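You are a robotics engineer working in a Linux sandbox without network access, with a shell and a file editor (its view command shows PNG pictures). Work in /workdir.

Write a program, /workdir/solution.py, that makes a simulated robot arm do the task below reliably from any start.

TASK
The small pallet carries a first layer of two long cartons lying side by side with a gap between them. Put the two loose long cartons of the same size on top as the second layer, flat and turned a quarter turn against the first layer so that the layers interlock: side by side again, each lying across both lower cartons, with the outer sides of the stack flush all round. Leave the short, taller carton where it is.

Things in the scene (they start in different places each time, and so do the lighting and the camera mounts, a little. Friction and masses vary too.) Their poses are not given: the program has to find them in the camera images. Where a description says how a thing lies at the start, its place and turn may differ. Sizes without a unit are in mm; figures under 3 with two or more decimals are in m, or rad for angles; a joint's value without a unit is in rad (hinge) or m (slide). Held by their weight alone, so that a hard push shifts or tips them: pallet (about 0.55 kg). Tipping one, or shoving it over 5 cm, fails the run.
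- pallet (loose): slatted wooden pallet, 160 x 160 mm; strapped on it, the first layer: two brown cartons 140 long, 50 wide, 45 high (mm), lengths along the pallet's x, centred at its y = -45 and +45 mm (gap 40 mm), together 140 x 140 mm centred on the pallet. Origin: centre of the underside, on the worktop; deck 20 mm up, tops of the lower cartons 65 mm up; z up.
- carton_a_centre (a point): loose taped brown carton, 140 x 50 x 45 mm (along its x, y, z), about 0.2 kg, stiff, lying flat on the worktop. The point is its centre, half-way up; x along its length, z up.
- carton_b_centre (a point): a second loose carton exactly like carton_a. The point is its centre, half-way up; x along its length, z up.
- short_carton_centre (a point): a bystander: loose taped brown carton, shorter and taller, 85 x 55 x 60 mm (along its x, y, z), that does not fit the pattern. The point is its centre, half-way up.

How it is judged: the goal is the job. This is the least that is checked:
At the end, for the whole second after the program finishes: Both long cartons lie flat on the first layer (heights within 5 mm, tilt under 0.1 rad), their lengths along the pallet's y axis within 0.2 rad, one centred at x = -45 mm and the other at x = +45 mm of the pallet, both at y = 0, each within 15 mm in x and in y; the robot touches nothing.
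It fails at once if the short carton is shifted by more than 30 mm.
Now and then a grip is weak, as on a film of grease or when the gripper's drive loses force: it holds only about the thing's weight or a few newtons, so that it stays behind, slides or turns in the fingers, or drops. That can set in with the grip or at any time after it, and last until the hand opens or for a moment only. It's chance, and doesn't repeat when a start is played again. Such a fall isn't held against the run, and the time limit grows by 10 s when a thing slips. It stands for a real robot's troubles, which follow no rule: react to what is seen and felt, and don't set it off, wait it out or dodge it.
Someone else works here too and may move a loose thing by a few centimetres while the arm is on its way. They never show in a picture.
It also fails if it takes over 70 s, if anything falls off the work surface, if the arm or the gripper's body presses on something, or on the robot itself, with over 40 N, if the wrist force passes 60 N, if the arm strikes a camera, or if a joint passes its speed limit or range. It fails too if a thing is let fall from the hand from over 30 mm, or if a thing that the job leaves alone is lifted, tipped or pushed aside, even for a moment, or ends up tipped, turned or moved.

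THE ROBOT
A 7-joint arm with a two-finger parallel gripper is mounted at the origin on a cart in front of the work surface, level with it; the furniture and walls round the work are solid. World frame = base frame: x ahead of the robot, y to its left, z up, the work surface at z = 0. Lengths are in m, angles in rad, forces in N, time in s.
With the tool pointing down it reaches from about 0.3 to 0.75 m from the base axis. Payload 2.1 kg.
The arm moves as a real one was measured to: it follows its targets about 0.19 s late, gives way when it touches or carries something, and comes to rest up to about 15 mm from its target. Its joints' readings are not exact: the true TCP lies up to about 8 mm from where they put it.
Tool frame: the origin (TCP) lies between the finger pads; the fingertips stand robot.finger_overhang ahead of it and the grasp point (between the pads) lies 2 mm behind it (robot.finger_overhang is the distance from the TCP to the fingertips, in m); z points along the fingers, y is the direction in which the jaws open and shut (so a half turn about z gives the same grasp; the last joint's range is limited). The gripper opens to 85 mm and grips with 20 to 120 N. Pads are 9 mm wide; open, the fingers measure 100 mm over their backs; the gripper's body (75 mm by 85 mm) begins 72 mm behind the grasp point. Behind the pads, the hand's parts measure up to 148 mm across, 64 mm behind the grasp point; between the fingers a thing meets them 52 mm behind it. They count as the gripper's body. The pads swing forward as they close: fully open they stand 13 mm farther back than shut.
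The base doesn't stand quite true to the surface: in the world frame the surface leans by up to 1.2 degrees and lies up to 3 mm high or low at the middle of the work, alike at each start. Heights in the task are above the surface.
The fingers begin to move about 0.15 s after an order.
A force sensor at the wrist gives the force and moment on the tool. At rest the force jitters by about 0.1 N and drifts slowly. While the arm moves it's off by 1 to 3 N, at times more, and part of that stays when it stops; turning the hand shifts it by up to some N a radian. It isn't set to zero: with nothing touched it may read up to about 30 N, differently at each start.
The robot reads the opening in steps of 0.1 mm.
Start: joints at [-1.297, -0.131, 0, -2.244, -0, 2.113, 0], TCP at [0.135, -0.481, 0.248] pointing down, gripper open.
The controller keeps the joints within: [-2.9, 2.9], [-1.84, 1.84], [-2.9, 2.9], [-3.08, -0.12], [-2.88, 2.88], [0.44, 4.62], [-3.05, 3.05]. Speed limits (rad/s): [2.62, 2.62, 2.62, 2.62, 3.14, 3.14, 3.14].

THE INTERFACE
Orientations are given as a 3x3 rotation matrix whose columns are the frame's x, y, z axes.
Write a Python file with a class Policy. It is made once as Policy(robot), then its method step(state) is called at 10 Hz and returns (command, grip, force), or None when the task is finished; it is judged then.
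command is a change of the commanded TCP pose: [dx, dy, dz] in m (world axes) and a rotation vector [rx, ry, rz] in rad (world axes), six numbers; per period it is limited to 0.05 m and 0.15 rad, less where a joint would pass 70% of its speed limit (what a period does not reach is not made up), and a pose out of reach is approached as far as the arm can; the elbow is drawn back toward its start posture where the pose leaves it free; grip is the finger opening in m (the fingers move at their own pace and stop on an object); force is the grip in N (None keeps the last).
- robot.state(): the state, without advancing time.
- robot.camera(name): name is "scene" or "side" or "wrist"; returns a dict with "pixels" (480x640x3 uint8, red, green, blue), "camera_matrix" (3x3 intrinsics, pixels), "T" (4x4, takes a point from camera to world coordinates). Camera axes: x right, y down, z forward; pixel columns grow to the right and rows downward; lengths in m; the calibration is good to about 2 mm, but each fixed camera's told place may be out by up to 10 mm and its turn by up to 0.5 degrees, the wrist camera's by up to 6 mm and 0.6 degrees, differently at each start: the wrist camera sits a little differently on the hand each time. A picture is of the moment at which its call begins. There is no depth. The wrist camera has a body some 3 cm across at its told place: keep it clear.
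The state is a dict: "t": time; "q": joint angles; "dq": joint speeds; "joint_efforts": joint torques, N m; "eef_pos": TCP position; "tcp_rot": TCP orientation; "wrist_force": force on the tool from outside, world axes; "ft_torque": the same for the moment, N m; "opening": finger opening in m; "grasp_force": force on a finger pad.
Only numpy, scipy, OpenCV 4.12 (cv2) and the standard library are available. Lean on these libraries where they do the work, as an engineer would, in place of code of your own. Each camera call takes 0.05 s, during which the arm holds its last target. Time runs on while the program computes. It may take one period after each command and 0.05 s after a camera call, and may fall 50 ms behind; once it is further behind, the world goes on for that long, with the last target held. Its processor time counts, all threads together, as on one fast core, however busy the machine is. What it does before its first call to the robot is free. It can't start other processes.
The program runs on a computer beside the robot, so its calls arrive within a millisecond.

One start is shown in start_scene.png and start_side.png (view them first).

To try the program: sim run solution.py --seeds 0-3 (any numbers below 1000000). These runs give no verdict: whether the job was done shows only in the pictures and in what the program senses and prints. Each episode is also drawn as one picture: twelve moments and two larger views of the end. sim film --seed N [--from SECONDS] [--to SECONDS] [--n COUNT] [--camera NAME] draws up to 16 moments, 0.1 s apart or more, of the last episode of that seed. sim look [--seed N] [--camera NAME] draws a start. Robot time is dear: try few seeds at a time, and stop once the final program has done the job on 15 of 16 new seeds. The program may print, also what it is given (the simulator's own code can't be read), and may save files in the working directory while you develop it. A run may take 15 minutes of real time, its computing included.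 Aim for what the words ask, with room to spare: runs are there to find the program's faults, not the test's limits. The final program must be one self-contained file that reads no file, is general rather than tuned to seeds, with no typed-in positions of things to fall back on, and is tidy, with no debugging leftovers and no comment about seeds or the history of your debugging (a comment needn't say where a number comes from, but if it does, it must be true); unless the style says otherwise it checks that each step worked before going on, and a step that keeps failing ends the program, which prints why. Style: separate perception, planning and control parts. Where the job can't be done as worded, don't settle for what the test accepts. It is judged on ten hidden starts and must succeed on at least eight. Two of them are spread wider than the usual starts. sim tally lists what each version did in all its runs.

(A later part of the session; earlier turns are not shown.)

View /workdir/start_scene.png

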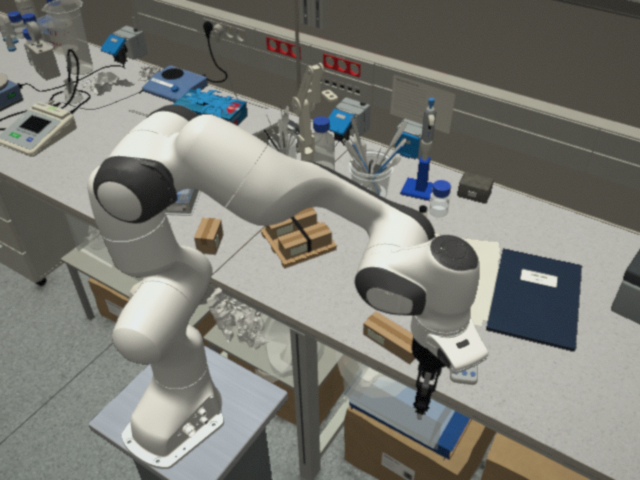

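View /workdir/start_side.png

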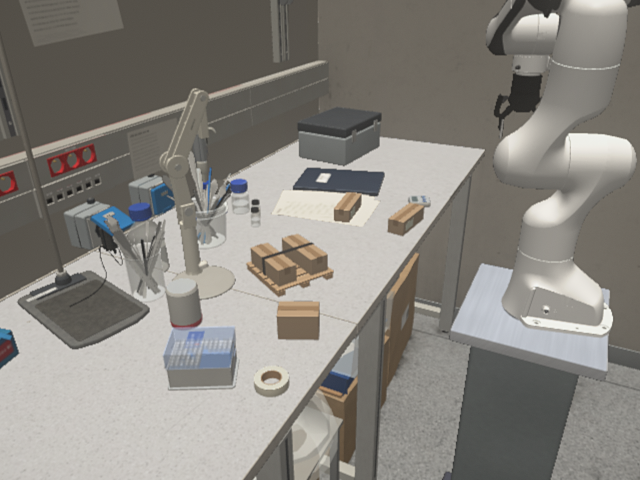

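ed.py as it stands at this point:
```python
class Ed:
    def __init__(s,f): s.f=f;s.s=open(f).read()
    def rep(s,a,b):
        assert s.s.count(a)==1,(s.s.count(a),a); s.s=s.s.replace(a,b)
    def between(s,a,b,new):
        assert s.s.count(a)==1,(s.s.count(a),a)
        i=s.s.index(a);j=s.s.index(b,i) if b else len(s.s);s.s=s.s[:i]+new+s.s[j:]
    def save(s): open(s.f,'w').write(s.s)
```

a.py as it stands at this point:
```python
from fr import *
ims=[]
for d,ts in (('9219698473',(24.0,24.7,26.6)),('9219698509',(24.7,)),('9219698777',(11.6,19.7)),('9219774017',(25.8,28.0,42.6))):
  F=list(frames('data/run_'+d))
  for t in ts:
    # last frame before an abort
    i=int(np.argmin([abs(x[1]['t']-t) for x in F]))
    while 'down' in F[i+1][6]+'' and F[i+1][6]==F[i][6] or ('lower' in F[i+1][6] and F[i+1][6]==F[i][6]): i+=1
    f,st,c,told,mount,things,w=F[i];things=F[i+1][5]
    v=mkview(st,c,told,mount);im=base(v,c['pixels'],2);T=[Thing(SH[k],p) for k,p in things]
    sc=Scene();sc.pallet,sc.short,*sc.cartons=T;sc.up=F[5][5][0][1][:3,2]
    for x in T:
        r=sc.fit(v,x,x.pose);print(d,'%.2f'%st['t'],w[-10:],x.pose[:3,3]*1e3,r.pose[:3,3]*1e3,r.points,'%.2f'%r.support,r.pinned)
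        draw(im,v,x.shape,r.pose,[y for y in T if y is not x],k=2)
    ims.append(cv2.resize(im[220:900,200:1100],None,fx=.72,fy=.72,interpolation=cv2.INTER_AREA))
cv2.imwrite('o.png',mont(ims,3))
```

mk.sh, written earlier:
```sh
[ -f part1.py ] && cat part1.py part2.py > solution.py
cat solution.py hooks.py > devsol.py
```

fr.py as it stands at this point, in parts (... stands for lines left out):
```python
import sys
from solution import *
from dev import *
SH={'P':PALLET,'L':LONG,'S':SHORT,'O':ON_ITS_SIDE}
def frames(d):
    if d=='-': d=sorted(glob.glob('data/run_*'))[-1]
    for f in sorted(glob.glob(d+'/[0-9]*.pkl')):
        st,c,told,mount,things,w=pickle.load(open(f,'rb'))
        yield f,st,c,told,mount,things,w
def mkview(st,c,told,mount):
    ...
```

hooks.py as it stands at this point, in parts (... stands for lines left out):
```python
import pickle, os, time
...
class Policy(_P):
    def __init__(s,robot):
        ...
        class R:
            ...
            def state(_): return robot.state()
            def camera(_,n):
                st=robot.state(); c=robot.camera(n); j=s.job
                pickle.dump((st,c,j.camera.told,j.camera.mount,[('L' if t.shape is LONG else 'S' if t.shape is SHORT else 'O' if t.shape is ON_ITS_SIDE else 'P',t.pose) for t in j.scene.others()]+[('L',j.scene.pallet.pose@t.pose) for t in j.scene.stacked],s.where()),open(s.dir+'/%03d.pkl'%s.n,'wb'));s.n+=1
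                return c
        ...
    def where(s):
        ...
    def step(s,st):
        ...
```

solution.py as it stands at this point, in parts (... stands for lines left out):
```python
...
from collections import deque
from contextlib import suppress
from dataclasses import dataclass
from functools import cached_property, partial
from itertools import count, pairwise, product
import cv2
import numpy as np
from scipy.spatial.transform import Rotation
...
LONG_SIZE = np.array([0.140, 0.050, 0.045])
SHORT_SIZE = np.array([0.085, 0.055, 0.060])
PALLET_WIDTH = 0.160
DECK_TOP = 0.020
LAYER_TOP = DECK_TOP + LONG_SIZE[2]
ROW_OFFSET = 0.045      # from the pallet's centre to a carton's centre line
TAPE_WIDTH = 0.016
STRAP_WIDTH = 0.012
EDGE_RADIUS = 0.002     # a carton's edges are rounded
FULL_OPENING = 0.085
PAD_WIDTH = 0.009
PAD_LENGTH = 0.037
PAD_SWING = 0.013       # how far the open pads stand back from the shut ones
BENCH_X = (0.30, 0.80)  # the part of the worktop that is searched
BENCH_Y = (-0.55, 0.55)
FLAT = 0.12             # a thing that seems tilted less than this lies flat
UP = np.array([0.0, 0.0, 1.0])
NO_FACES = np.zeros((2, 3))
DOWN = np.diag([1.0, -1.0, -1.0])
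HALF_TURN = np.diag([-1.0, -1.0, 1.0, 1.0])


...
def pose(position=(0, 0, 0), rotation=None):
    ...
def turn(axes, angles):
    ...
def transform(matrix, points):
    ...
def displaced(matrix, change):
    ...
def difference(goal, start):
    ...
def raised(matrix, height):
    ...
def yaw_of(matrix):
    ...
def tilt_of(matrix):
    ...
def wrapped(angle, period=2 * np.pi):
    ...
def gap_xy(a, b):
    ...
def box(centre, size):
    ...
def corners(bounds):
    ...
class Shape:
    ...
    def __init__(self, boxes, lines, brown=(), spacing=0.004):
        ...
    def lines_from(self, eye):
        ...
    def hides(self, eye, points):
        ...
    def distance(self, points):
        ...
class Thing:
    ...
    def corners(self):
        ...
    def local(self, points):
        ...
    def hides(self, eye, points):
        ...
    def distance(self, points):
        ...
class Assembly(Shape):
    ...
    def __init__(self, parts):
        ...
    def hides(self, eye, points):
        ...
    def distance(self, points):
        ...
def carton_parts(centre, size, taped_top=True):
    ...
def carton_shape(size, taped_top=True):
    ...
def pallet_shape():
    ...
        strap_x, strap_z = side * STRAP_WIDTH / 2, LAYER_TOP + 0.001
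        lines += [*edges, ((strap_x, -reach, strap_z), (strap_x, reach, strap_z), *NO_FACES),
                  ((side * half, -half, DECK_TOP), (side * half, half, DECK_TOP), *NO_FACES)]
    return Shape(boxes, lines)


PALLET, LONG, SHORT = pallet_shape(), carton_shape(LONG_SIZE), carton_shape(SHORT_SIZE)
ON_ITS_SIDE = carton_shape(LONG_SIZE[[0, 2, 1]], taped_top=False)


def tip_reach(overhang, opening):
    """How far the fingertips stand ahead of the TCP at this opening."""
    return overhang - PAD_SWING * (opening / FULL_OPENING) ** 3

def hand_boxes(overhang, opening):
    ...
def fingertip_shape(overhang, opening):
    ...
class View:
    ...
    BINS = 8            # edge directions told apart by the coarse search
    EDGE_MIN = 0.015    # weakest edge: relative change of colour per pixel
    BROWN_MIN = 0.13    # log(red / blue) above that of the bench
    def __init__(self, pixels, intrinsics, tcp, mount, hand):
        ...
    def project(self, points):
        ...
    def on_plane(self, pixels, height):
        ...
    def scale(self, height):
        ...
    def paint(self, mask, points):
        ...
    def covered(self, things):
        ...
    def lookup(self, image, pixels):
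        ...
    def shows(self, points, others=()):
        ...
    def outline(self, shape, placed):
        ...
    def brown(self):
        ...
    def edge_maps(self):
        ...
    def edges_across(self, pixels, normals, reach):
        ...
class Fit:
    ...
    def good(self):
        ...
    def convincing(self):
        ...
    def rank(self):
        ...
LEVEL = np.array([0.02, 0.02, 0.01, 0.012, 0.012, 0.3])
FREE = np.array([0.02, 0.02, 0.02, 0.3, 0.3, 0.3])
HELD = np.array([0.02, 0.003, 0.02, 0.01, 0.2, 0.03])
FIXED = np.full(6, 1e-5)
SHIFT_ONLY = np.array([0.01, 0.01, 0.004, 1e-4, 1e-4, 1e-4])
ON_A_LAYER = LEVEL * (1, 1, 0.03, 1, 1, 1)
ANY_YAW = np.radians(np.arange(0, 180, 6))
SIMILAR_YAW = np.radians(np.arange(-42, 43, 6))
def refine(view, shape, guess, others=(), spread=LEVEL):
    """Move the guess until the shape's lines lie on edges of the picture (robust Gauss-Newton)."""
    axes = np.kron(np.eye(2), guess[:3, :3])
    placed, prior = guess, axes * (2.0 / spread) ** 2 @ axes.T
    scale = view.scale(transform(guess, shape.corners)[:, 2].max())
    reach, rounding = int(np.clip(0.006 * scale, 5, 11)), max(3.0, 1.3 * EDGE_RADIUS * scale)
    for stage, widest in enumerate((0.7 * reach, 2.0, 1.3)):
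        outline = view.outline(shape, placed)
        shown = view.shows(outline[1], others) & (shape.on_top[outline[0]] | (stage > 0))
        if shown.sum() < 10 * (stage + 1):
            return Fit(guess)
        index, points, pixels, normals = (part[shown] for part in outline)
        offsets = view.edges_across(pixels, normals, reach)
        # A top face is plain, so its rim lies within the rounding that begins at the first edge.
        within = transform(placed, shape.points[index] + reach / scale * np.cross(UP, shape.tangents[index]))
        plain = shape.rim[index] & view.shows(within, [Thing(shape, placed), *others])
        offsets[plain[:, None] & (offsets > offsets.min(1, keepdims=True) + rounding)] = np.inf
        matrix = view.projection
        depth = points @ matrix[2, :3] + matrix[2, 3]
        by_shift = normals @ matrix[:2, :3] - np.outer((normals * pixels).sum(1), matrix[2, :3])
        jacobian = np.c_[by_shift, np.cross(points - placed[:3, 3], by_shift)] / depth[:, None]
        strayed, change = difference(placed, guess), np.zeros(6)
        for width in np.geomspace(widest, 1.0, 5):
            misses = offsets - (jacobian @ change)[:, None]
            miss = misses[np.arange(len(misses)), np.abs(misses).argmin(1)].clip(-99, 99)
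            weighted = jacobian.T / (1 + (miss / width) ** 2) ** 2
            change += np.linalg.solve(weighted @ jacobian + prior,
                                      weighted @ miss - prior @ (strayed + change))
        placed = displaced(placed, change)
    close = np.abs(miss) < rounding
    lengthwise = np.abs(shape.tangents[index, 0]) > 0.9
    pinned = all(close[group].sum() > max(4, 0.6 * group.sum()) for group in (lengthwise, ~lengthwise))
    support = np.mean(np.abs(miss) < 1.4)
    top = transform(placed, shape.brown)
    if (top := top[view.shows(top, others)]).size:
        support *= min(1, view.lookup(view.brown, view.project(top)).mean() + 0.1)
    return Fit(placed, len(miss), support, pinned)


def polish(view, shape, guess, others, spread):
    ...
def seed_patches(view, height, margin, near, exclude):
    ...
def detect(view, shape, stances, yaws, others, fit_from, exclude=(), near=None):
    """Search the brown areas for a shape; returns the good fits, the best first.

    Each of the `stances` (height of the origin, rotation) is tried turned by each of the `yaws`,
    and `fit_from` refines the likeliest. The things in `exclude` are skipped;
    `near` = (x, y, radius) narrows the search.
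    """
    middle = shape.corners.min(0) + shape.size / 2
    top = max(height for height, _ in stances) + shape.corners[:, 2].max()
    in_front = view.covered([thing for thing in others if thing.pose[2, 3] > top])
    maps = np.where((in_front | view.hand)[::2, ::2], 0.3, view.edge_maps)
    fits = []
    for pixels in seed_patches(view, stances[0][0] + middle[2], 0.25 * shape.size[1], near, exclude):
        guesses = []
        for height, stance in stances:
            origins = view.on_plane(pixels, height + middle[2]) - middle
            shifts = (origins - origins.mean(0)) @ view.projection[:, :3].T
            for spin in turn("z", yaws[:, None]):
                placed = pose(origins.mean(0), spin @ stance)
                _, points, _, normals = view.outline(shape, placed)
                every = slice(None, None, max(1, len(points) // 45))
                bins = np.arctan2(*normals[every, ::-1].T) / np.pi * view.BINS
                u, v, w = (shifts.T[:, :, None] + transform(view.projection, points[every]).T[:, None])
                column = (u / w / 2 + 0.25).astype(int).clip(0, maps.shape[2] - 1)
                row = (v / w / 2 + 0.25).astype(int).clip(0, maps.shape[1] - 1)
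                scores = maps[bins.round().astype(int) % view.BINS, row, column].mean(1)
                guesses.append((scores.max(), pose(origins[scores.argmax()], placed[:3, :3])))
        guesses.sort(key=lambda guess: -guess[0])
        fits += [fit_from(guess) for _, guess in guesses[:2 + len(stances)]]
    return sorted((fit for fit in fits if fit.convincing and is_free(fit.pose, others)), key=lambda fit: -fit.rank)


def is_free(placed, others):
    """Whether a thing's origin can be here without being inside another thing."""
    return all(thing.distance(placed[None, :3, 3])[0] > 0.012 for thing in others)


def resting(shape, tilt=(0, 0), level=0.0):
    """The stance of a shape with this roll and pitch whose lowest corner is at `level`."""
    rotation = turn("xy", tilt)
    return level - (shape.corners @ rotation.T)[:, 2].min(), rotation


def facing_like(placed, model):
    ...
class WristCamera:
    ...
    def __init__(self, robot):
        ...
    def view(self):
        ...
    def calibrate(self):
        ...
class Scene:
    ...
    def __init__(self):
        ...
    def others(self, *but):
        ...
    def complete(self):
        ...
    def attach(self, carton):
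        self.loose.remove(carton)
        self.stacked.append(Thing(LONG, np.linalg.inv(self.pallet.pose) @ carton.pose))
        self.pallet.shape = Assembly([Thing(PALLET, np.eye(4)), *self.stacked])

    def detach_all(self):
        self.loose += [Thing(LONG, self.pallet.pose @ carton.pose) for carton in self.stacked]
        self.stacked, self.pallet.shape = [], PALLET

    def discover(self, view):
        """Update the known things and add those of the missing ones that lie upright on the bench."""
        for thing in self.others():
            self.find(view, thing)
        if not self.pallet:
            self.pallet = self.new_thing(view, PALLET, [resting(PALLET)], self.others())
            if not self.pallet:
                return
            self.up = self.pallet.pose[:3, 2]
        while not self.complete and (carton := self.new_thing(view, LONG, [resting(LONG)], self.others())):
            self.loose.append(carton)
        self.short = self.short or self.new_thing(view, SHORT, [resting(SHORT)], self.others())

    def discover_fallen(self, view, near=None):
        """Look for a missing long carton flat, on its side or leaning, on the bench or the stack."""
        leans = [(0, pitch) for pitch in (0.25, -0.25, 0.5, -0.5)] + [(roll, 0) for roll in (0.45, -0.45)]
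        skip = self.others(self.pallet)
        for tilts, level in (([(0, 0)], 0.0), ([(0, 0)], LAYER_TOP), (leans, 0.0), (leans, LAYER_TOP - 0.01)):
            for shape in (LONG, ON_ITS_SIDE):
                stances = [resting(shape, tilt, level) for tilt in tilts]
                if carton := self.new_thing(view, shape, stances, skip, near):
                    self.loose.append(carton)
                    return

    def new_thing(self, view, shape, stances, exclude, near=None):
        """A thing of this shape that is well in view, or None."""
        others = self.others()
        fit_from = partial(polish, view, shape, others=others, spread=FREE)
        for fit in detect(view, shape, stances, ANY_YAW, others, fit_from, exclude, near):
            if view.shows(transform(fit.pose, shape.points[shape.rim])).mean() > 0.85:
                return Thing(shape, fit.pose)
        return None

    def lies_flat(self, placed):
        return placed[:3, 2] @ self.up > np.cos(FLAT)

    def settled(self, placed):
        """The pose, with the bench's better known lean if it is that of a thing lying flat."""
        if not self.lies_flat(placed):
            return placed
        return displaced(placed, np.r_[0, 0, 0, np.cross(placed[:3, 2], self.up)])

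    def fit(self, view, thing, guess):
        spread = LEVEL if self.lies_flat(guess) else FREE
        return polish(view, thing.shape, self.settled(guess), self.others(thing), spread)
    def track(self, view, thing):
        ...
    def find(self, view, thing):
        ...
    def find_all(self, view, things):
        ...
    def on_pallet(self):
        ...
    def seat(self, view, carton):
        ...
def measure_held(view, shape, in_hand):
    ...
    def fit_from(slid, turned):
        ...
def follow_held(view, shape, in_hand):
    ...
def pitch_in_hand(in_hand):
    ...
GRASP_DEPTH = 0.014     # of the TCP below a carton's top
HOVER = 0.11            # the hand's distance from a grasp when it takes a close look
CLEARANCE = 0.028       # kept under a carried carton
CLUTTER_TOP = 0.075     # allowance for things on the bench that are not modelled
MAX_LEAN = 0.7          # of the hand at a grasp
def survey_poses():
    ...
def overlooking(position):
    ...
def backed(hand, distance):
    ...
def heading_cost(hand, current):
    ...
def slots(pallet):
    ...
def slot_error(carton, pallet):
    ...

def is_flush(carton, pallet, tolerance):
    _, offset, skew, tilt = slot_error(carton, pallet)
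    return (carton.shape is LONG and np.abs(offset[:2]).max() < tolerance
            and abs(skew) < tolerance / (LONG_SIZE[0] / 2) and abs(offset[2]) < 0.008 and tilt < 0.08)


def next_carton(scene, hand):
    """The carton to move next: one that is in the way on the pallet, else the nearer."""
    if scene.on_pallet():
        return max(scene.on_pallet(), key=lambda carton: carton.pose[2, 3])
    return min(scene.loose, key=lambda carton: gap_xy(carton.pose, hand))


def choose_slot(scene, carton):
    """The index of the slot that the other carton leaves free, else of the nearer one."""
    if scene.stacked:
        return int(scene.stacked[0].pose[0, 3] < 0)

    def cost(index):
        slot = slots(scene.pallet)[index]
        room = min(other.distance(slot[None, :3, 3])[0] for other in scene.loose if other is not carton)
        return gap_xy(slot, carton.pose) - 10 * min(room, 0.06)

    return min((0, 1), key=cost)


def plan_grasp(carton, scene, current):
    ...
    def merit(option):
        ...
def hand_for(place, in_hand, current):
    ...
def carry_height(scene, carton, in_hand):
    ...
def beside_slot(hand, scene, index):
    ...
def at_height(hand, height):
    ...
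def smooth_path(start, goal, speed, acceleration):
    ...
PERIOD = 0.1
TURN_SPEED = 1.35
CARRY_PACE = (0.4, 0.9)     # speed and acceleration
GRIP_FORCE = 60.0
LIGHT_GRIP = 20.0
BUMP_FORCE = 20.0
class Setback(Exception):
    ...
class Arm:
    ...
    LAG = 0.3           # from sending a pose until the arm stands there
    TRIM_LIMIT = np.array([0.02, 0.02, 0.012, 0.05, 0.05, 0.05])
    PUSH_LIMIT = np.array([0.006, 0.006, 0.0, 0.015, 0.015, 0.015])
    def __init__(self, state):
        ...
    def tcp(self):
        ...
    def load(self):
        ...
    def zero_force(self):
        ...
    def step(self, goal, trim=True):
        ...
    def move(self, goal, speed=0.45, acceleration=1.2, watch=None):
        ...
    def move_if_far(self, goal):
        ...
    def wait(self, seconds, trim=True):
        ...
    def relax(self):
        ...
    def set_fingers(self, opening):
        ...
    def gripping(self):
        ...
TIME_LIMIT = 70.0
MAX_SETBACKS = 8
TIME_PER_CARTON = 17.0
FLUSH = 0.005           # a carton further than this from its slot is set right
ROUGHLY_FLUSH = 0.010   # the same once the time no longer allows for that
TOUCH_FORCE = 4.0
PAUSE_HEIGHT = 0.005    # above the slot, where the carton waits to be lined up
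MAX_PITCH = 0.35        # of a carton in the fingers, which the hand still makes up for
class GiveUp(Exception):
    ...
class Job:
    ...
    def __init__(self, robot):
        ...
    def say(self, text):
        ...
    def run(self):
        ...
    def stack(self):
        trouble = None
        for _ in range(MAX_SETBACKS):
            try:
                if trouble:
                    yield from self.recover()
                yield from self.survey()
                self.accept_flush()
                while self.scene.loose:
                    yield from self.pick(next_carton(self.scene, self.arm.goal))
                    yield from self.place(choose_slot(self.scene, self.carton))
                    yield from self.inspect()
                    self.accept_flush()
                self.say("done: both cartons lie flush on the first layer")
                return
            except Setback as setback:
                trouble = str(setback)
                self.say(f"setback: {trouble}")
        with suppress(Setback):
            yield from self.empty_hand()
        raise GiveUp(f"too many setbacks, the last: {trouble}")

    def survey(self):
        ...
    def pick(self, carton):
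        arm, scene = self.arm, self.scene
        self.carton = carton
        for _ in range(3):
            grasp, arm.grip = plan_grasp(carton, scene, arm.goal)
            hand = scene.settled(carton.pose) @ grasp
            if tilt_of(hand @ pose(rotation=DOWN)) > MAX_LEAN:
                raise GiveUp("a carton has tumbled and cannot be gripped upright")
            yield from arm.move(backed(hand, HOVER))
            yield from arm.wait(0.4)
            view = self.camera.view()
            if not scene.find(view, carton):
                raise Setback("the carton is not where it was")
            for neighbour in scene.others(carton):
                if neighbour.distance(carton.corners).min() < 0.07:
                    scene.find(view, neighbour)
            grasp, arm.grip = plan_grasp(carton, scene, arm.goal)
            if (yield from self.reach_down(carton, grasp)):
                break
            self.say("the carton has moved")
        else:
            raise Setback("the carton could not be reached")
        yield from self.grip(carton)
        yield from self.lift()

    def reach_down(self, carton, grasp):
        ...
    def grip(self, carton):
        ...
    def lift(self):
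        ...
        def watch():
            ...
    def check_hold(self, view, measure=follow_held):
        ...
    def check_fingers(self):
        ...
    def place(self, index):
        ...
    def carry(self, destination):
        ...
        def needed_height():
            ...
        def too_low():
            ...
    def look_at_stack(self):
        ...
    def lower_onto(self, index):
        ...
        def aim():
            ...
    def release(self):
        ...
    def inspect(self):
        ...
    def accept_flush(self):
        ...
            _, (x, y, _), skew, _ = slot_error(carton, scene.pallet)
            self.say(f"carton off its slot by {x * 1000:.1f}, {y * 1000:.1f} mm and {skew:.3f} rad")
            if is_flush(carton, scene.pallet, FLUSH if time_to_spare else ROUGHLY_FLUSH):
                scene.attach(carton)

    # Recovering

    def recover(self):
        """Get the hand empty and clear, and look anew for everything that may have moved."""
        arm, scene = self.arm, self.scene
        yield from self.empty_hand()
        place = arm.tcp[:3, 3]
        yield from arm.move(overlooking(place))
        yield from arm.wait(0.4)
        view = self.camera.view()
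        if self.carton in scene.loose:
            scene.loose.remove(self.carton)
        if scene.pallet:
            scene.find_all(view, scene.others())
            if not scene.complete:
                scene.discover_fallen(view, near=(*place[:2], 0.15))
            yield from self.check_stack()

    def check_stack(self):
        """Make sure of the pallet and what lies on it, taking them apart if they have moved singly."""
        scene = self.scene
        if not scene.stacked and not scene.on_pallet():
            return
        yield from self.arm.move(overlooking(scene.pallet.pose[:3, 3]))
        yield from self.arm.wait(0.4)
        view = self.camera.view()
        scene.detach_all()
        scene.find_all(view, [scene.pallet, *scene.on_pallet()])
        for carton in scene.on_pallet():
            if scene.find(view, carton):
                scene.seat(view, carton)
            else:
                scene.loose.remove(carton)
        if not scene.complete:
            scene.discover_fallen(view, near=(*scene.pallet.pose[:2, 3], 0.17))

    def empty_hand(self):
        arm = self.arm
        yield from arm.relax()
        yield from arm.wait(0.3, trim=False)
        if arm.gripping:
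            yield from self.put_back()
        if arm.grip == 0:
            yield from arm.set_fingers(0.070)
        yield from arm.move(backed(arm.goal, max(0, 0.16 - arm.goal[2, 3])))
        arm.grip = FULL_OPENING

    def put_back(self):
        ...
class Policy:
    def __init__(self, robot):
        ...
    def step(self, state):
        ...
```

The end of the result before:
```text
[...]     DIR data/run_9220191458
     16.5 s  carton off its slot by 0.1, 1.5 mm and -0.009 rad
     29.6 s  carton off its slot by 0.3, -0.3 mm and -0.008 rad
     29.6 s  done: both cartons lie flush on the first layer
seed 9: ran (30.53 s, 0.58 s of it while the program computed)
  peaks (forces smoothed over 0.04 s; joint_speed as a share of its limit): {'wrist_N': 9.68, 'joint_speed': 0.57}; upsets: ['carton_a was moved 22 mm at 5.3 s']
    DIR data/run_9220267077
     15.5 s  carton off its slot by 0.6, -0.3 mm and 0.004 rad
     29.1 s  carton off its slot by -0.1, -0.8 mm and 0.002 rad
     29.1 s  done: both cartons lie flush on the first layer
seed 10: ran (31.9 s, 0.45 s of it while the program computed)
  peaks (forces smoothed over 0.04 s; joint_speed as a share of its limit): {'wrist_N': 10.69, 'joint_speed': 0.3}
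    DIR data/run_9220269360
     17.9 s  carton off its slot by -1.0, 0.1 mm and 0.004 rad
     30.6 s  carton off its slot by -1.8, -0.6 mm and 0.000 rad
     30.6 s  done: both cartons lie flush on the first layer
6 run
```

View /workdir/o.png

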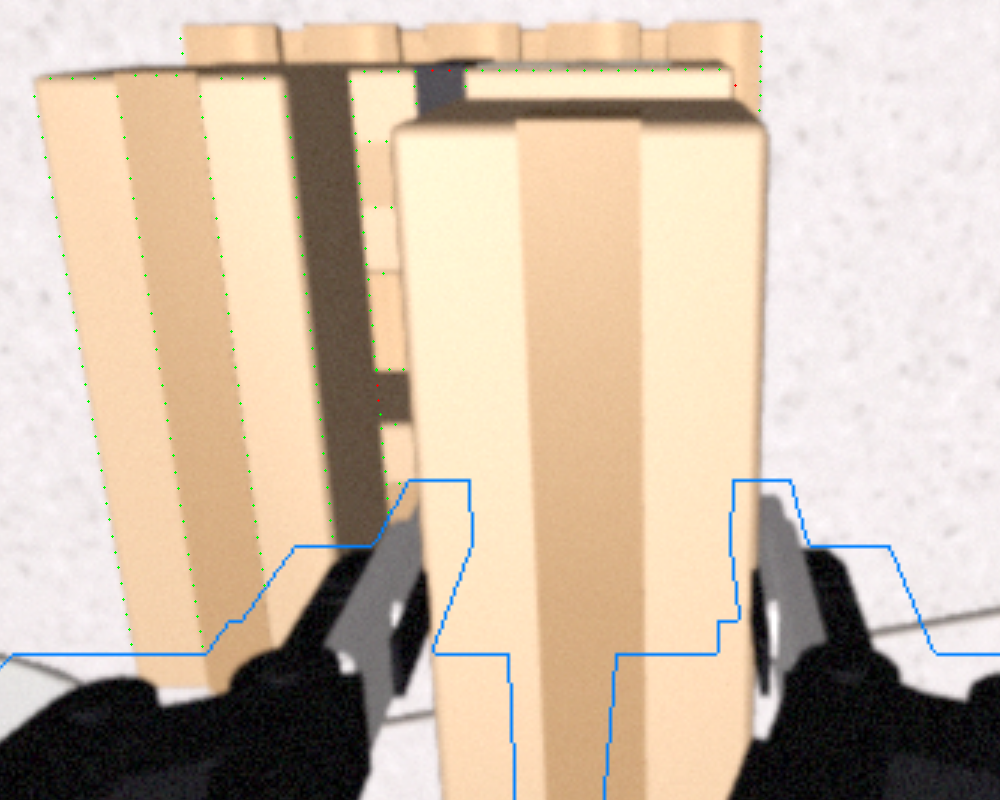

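```bash
cd /workdir; sed -i 's|shape.points\[index\] + reach / scale \* np.cross(UP, shape.tangents\[index\]))|shape.points[index] + (reach + 3) / scale * np.cross(UP, shape.tangents[index]))|' solution.py
cat > inj.py <<'E'

_Q=Policy
class Policy(_Q):
    fired=None
    def step(s,st):
        c=_Q.step(s,st);j=s.job
        if c and s.fired is None and 'carry' in s.where() and len(j.scene.stacked)==NTH and gap_xy(j.arm.tcp,j.scene.pallet.pose)<DIST:
            s.fired=st['t'];print('INJECT',st['t'])
        if c and s.fired is not None and st['t']<s.fired+.25: c=(c[0],.056,c[2])
        return c
E
sh mk.sh; (cat devsol.py; echo 'NTH,DIST=0,.17'; cat inj.py) > inj_run.py; sim run inj_run.py --seeds 0
```

```text
seed 0: stopped at 80.00 s: out of time (80.0 s, 11.99 s of it while the program computed)
  peaks (forces smoothed over 0.04 s; joint_speed as a share of its limit): {'wrist_N': 9.63, 'joint_speed': 0.47}
  printed:
    DIR data/run_9220368645
    INJECT 11.1917
     11.9 s  setback: the carton has left the fingers
     16.1 s  carton off its slot by 22.0, -89.4 mm and 0.071 rad
     17.9 s  setback: the carton is not where it was
     25.7 s  the carton has moved
     26.2 s  setback: the carton is not where it was
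     47.3 s  carton off its slot by -2.1, 0.3 mm and 0.003 rad
     48.8 s  setback: the carton is not where it was
     53.5 s  carton off its slot by -1.9, 0.3 mm and 0.002 rad
     67.4 s  setback: the stack is not as expected
     71.5 s  carton off its slot by -4.4, 5.1 mm and 0.000 rad
     71.5 s  carton off its slot by 12.3, 3.2 mm and 0.028 rad
     74.2 s  setback: the carton is not where it was
     78.5 s  carton off its slot by -4.4, 4.9 mm and -0.000 rad
     78.5 s  carton off its slot by 12.5, 3.1 mm and 0.030 rad
seed 0 drawn, picture: /workdir/pics/film_20_0.png
1 run
```

```bash
cd /workdir; python3 - <<'E'
from fr import *
print([('%.1f'%x[1]['t'],x[6].split('/')[-1]) for x in frames('-') if x[6].split('/')[-1] in('recover','check_stack','survey','pick','inspect')])
E
python3 fr.py - 13.9 16 17.8 20 24.9 26.1 28.5 47.2 48.7 67.3 71.4 74.1 | grep -v ' 0 0.00\| S '
```

View /workdir/o.png

```text
[('2.2', 'survey'), ('2.4', 'survey'), ('4.1', 'survey'), ('5.9', 'pick'), ('14.9', 'recover'), ('16.1', 'check_stack'), ('17.9', 'pick'), ('20.4', 'recover'), ('23.1', 'check_stack'), ('24.9', 'pick'), ('26.2', 'pick'), ('28.2', 'recover'), ('31.5', 'survey'), ('34.7', 'pick'), ('47.3', 'inspect'), ('48.8', 'pick'), ('50.6', 'recover'), ('53.5', 'check_stack'), ('56.3', 'pick'), ('67.4', 'inspect'), ('69.4', 'recover'), ('71.5', 'check_stack'), ('74.2', 'pick'), ('76.4', 'recover'), ('78.5', 'check_stack')]
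14.8917 P [501.9  -8.1   3.8] [-26.5  37.7] 455 0.76 True [498.5  -4.3   3.3] [-27.   29.3]
14.8917 L [ 488.7 -240.2   31. ] [-34.2  45. ] 189 1.00 True [ 488.6 -239.9   31.6] [-40.3  48. ]
14.8917 O [506.6  98.4 -14.2] [ 9.1 98.2] 63 0.86 True [508.3  98.  -16. ] [-47.5 129.1]
16.15 P [501.9  -8.1   3.8] [-26.5  37.7] 446 0.76 True [498.1  -6.1   1.5] [-30.9  34.7]
16.15 L [ 488.7 -240.2   31. ] [-34.2  45. ] 219 1.00 True [ 487.6 -241.    30.7] [-37.   46.5]
16.15 O [517.2 101.3 -35.2] [-28.7  43.3] 61 0.97 True [518.4 107.  -45.6] [66.7 10.3]
17.8667 P [501.9  -8.1   3.8] [-26.5  37.7] 356 0.95 True [501.3  -8.    2.2] [-33.1  23.9]
17.8667 O [517.2 101.3 -35.2] [-28.7  43.3] 104 0.10 False [513.8 101.2 -36.3] [ 58.1 -54.8]
20.4167 P [503.9 -19.4   3.5] [-27.9  37.7] 447 0.97 True [503.9 -19.3   3.6] [-27.3  36.2]
20.4167 L [ 490.3 -240.5   31.4] [-30.9  44.4] 80 1.00 True [ 490.1 -239.8   32.4] [-36.   49.7]
20.4167 O [500.4  -5.2  42.8] [ 432.9 -202.1] 93 0.86 True [500.4  -5.2  42.6] [ 433.8 -200.9]
24.925 P [501.3 -15.3   3.5] [-39.6  39.7] 209 0.97 True [501.5 -15.2   3.4] [-43.2  38.2]
24.925 O [452.6 160.1  21.8] [  56.5 -237. ] 98 0.84 True [453.7 160.4  22.2] [  23.7 -252.8]
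26.225 P [501.3 -15.3   3.5] [-39.6  39.7] 250 0.99 True [502.5 -14.7   4.3] [-43.   37.5]
26.225 O [452.6 160.1  21.8] [  56.5 -237. ] 154 0.73 True [450.6 151.5  32.2] [87.1 32.3]
28.175 P [504.6 -18.1   4.8] [-31.3  37.5] 483 0.95 True [504.7 -17.9   4.8] [-32.6  35. ]
28.175 L [ 491.4 -239.7   31.7] [-30.8  43.7] 65 1.00 True [ 491.2 -239.    32.7] [-38.5  48. ]
47.3417 P [501.4 -17.9   0.9] [-32.2  35.6] 287 0.98 True [501.6 -17.4   0.3] [-35.8  28.9]
47.3417 O [453.9 138.8  17.1] [ 15.4 -31.9] 122 0.16 False [457.5 141.1  17.6] [-11.  -32.2]
47.3417 L [530.4 -49.4  90.6] [-31.8  41.4] 165 0.98 True [528.8 -49.6  94.3] [ 2.4 44.6]
48.7917 P [501.4 -17.9   0.9] [-32.2  35.6] 311 0.97 True [503.8 -12.1   4.3] [-35.3  32.8]
48.7917 O [453.9 138.8  17.1] [ 15.4 -31.9] 111 0.08 False [453.5 136.4  18.4] [155.6  53.9]
48.7917 L [530.4 -49.4  90.6] [-31.8  41.4] 43 1.00 False [527.4 -46.6  95.5] [-67.3  34.8]
67.3833 P [502.7 -15.6   4.1] [-33.2  37.2] 185 0.89 True [503.4 -14.6   2.8] [-36.6  20.5]
67.3833 O [467.6  21.8  97.3] [-40.7  41.8] 106 0.78 True [463.1  16.5 107. ] [ 93.5 165.7]
67.3833 L [531.5 -46.9  93.8] [-32.1  36. ] 182 0.97 True [531.6 -47.   93.6] [-37.6  39.1]
71.5 P [502.7 -15.6   4.1] [-33.2  37.2] 277 0.43 False [496.6 -17.2   4.2] [ 36.3 -17.2]
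71.5 L [529.7 -51.9  93.9] [-27.7  44.3] 170 1.00 True [530.3 -52.3  91.8] [-29.3  44.5]
74.1583 P [502.7 -15.6   4.1] [-33.2  37.2] 310 0.61 True [500.3 -14.    1.4] [-38.3  23.2]
74.1583 L [529.7 -51.9  93.9] [-27.7  44.3] 176 1.00 True [529.6 -46.   90.7] [-43.7  27.3]
```

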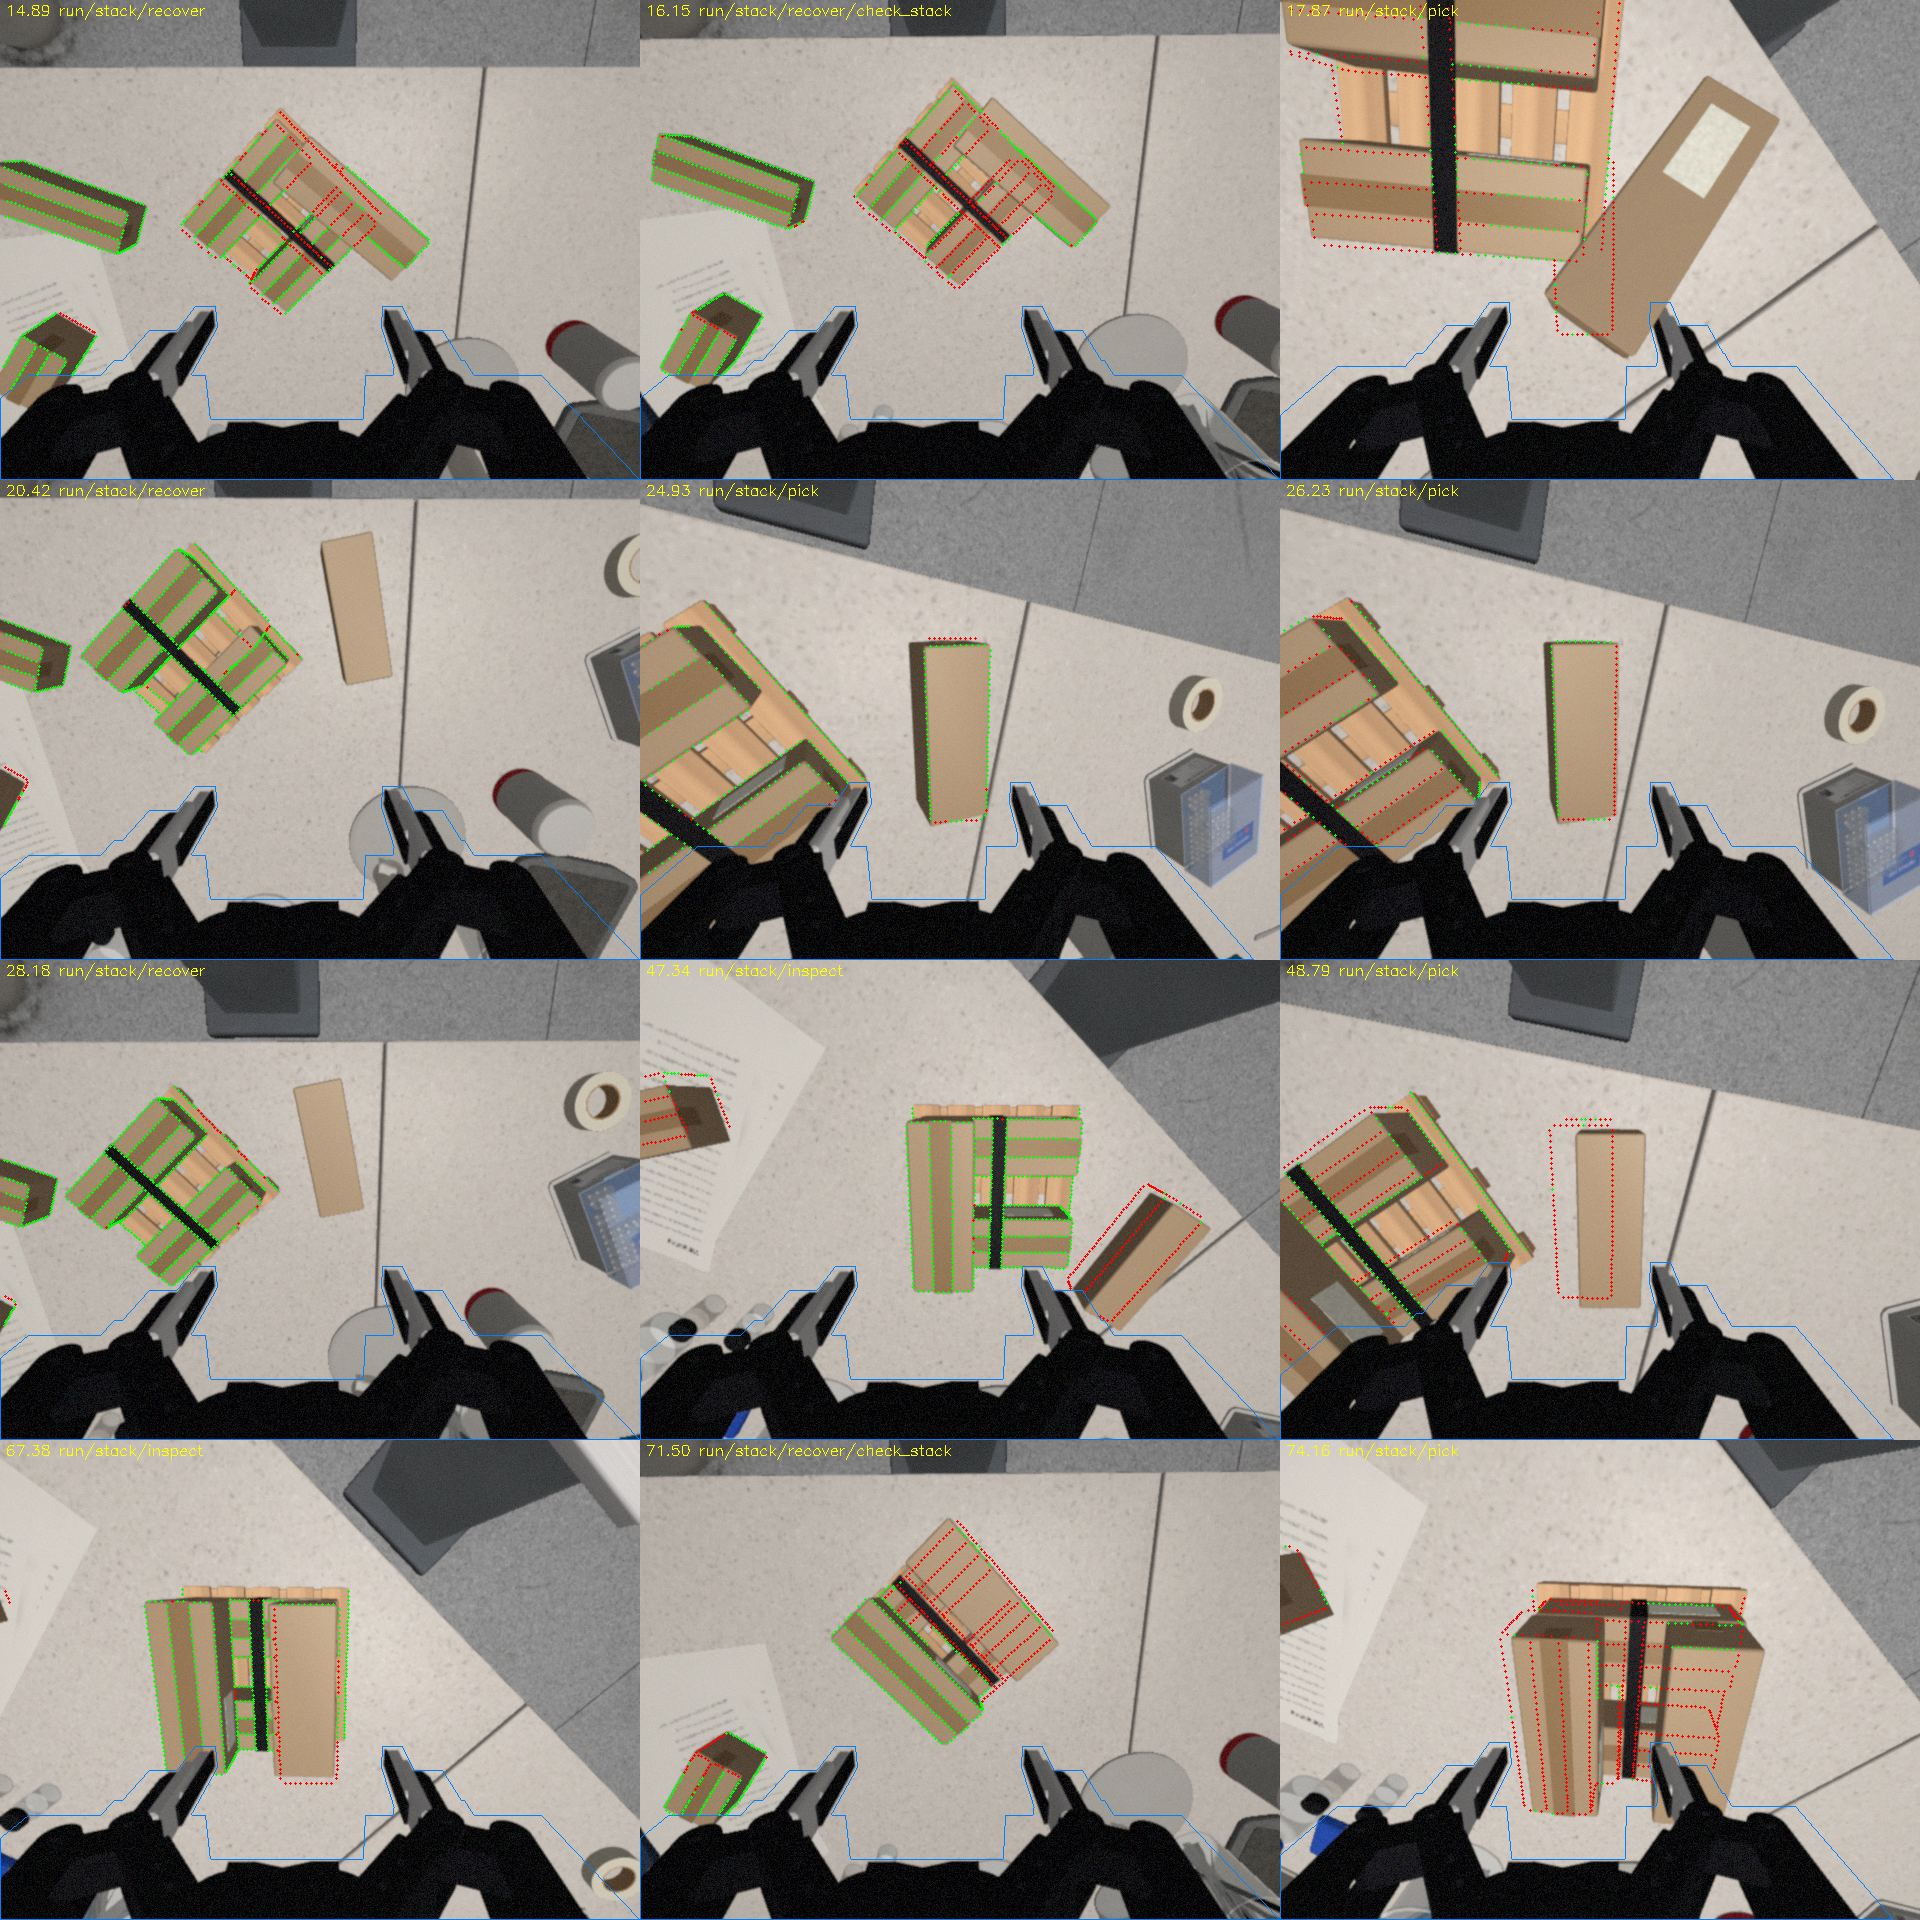

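```bash
cd /workdir; python3 - <<'E'
from ed import *
e=Ed('solution.py');rep,between=e.rep,e.between
rep("ON_ITS_SIDE = carton","UPSIDE_DOWN = carton_shape(LONG_SIZE, taped_top=False)\nON_ITS_SIDE = carton")
between("    return sorted((fit for fit in fits if fit.convincing","def resting",'''    possible = [fit for fit in fits if fit.convincing and can_lie(Thing(shape, fit.pose), others)]
    return sorted(possible, key=lambda fit: -fit.rank)


def can_lie(thing, others):
    """Whether the thing rests on the bench or on another thing without being inside either."""
    lowest, centre = thing.corners[:, 2].min(), thing.corners.mean(0)
    skin = transform(thing.pose, thing.shape.points)
    if lowest < -BENCH_SLACK or any(other.distance(centre + 0.6 * (skin - centre)).min() < 0 for other in others):
        return False
    return lowest < BENCH_SLACK or any(other.distance(skin).min() < 0.012 for other in others)


''')
rep("FLAT = 0.12 ","BENCH_SLACK = 0.025     # how far from z = 0 the worktop may seem to be\nFLAT = 0.12 ")
between("    def discover_fallen","    def lies_flat",'''    def discover_fallen(self, view, near=None):
        """Look for a missing long carton on the bench or the stack; for its taped top first."""
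        leans = [(0, pitch) for pitch in (0.25, -0.25, 0.5, -0.5)] + [(roll, 0) for roll in (0.45, -0.45)]
        flat = [(0, 0)]
        for shapes, tilts, levels in (([LONG], flat, (0, LAYER_TOP)), ([LONG], leans, (0,)),
                                      ([UPSIDE_DOWN, ON_ITS_SIDE], flat, (0, LAYER_TOP)),
                                      ([LONG], leans, (LAYER_TOP - 0.015,))):
            found = [(shape, fit) for shape, level in product(shapes, levels)
                     for fit in self.search(view, shape, [resting(shape, tilt, level) for tilt in tilts],
                                            self.others(self.pallet), near)]
            if found:
                shape, fit = max(found, key=lambda option: option[1].rank)
                self.loose.append(Thing(shape, fit.pose))
                return

    def upright_thing(self, view, shape):
        fits = self.search(view, shape, [resting(shape)], self.others())
        return Thing(shape, fits[0].pose) if fits else None

    def search(self, view, shape, stances, exclude, near=None):
        """Fits of a thing not yet known; its top has to be well in view."""
        others, rim = self.others(), shape.points[shape.rim]
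        fit_from = partial(polish, view, shape, others=others, spread=FREE)
        return [fit for fit in detect(view, shape, stances, ANY_YAW, others, fit_from, exclude, near)
                if view.shows(transform(fit.pose, rim), others).mean() > 0.85]

''')
rep("self.new_thing(view, PALLET, [resting(PALLET)], self.others())","self.upright_thing(view, PALLET)")
rep("self.new_thing(view, LONG, [resting(LONG)], self.others())","self.upright_thing(view, LONG)")
rep("self.new_thing(view, SHORT, [resting(SHORT)], self.others())","self.upright_thing(view, SHORT)")
rep("self.stacked.append(Thing(LONG, np","self.stacked.append(Thing(carton.shape, np")
rep("[Thing(LONG, self.pallet.pose @ carton.pose)","[Thing(carton.shape, self.pallet.pose @ carton.pose)")
rep("(carton.shape is LONG and","(carton.shape is not ON_ITS_SIDE and")
between("def next_carton","def choose_slot",'''def next_carton(scene, hand):
    """The carton to move next: the upper one of those on the pallet, else the nearer.

    One that has tumbled so that the hand could not set it flat is left out.
    """
    usable = [carton for carton in scene.loose
              if carton.shape is not ON_ITS_SIDE and tilt_of(carton.pose) < MAX_LEAN]
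    if scene.on_pallet():
        upper = max(scene.on_pallet(), key=lambda carton: carton.pose[2, 3])
        if upper in usable or upper.corners[:, 2].max() > LAYER_TOP:
            return upper if upper in usable else None
    return min(usable, key=lambda carton: gap_xy(carton.pose, hand), default=None)


''')
rep("""                    yield from self.pick(next_carton(self.scene, self.arm.goal))
""","""                    if not (carton := next_carton(self.scene, self.arm.goal)):
                        raise GiveUp("a carton has tumbled onto its side and cannot be set flat")
                    yield from self.pick(carton)
""")
rep("""            hand = scene.settled(carton.pose) @ grasp
            if tilt_of(hand @ pose(rotation=DOWN)) > MAX_LEAN:
                raise GiveUp("a carton has tumbled and cannot be gripped upright")
            yield from arm.move(backed(hand, HOVER))
""","""            yield from arm.move(backed(scene.settled(carton.pose) @ grasp, HOVER))
""")
between("    def recover(self)","    def empty_hand",'''    def recover(self):
        """Get the hand empty and clear, and look anew for everything that may have moved."""
        scene = self.scene
        yield from self.empty_hand()
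        if self.carton in scene.loose:
            scene.loose.remove(self.carton)
        if not scene.pallet:
            return
        place, pallet_place = self.arm.tcp[:3, 3], scene.pallet.pose[:3, 3]
        if np.linalg.norm((place - pallet_place)[:2]) > 0.15:
            yield from self.look_over(place)
            if scene.complete and not scene.on_pallet():
                return
        view = yield from self.look_over(pallet_place)
        if not scene.find_all(view, [scene.pallet, *scene.on_pallet()]):
            scene.detach_all()      # the cartons may have shifted on the pallet
            scene.find_all(view, [scene.pallet, *scene.on_pallet()])
        for carton in scene.on_pallet():
            scene.seat(view, carton)

    def look_over(self, place):
        """View a place from above, update what is seen and look for a missing carton there."""
        yield from self.arm.move(overlooking(place))
        yield from self.arm.wait(0.5)
        view = self.camera.view()
        self.scene.find_all(view, self.scene.others())
        if not self.scene.complete:
            self.scene.discover_fallen(view, near=(*place[:2], 0.2))
        return view

''')
e.save()
E
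sed -i "s/'O':ON_ITS_SIDE}/'O':ON_ITS_SIDE,'U':UPSIDE_DOWN}/" fr.py; sed -i "s/'O' if t.shape is ON_ITS_SIDE else/'O' if t.shape is ON_ITS_SIDE else 'U' if t.shape is UPSIDE_DOWN else/" hooks.py
cat > a.py <<'E'
from fr import *
F=list(frames('-'));ims=[];N={v:k for k,v in SH.items()}
for t in (14.9,16.1,20.4,23.1,28.2,31.5,50.6,69.4,71.5):
    i=int(np.argmin([abs(x[1]['t']-t) for x in F]));f,st,c,told,mount,things,w=F[i]
    v=mkview(st,c,told,mount);im=base(v,c['pixels']);T=[Thing(SH[k],p) for k,p in things if k!='O']
    sc=Scene();sc.pallet,sc.short,*sc.loose=T;sc.up=np.array([-.027,.036,.999]);sc.loose=sc.loose[:1] if t<60 else sc.loose[-1:]
    if t>48: sc.attach(sc.loose[0])
    t0=time.process_time();sc.find_all(v,sc.others());t1=time.process_time();n=len(sc.loose);sc.discover_fallen(v,near=(*sc.pallet.pose[:2,3],.2));t2=time.process_time()
    ok=sc.find_all(v,[sc.pallet,*sc.on_pallet()])
    print(t,'%.2f %.2f'%(t1-t0,t2-t1),ok,[(N[x.shape],x.pose[:3,3]*1e3,x.pose[:2,2]*1e3,sc.fit(v,x,x.pose).support.round(2)) for x in sc.loose[n:]])
    for x in sc.others(): draw(im,v,x.shape,x.pose,sc.others(x))
    ims.append(im)
cv2.imwrite('o.png',mont(ims,3))
E
python3 a.py
```

View /workdir/o.png

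```text
14.9 0.34 0.21 True [('L', array([478.3,  64. ,  89.4]), array([-26.2,  37.5]), np.float64(0.94))]
16.1 0.35 0.23 False [('L', array([472.3,  66.9,  86. ]), array([ 217.8, -131.9]), np.float64(0.77))]
20.4 0.17 1.72 True [('U', array([458.5, 151.5,  20.7]), array([-29.9,  42.1]), np.float64(0.99))]
23.1 0.22 1.67 True [('U', array([455.5, 149.6,  16.1]), array([-34.1,  25.9]), np.float64(1.0))]
28.2 0.04 1.64 True [('U', array([457.8, 153. ,  26.1]), array([22.3, 18.8]), np.float64(0.97))]
31.5 0.12 1.94 True [('U', array([453.3, 143.9,  10.2]), array([-29.8,  29.4]), np.float64(0.99))]
50.6 0.04 1.76 True [('U', array([457.5, 153.5,  27.3]), array([11.3, 24.6]), np.float64(1.0))]
69.4 0.39 1.67 False []
71.5 0.39 1.68 False []
```

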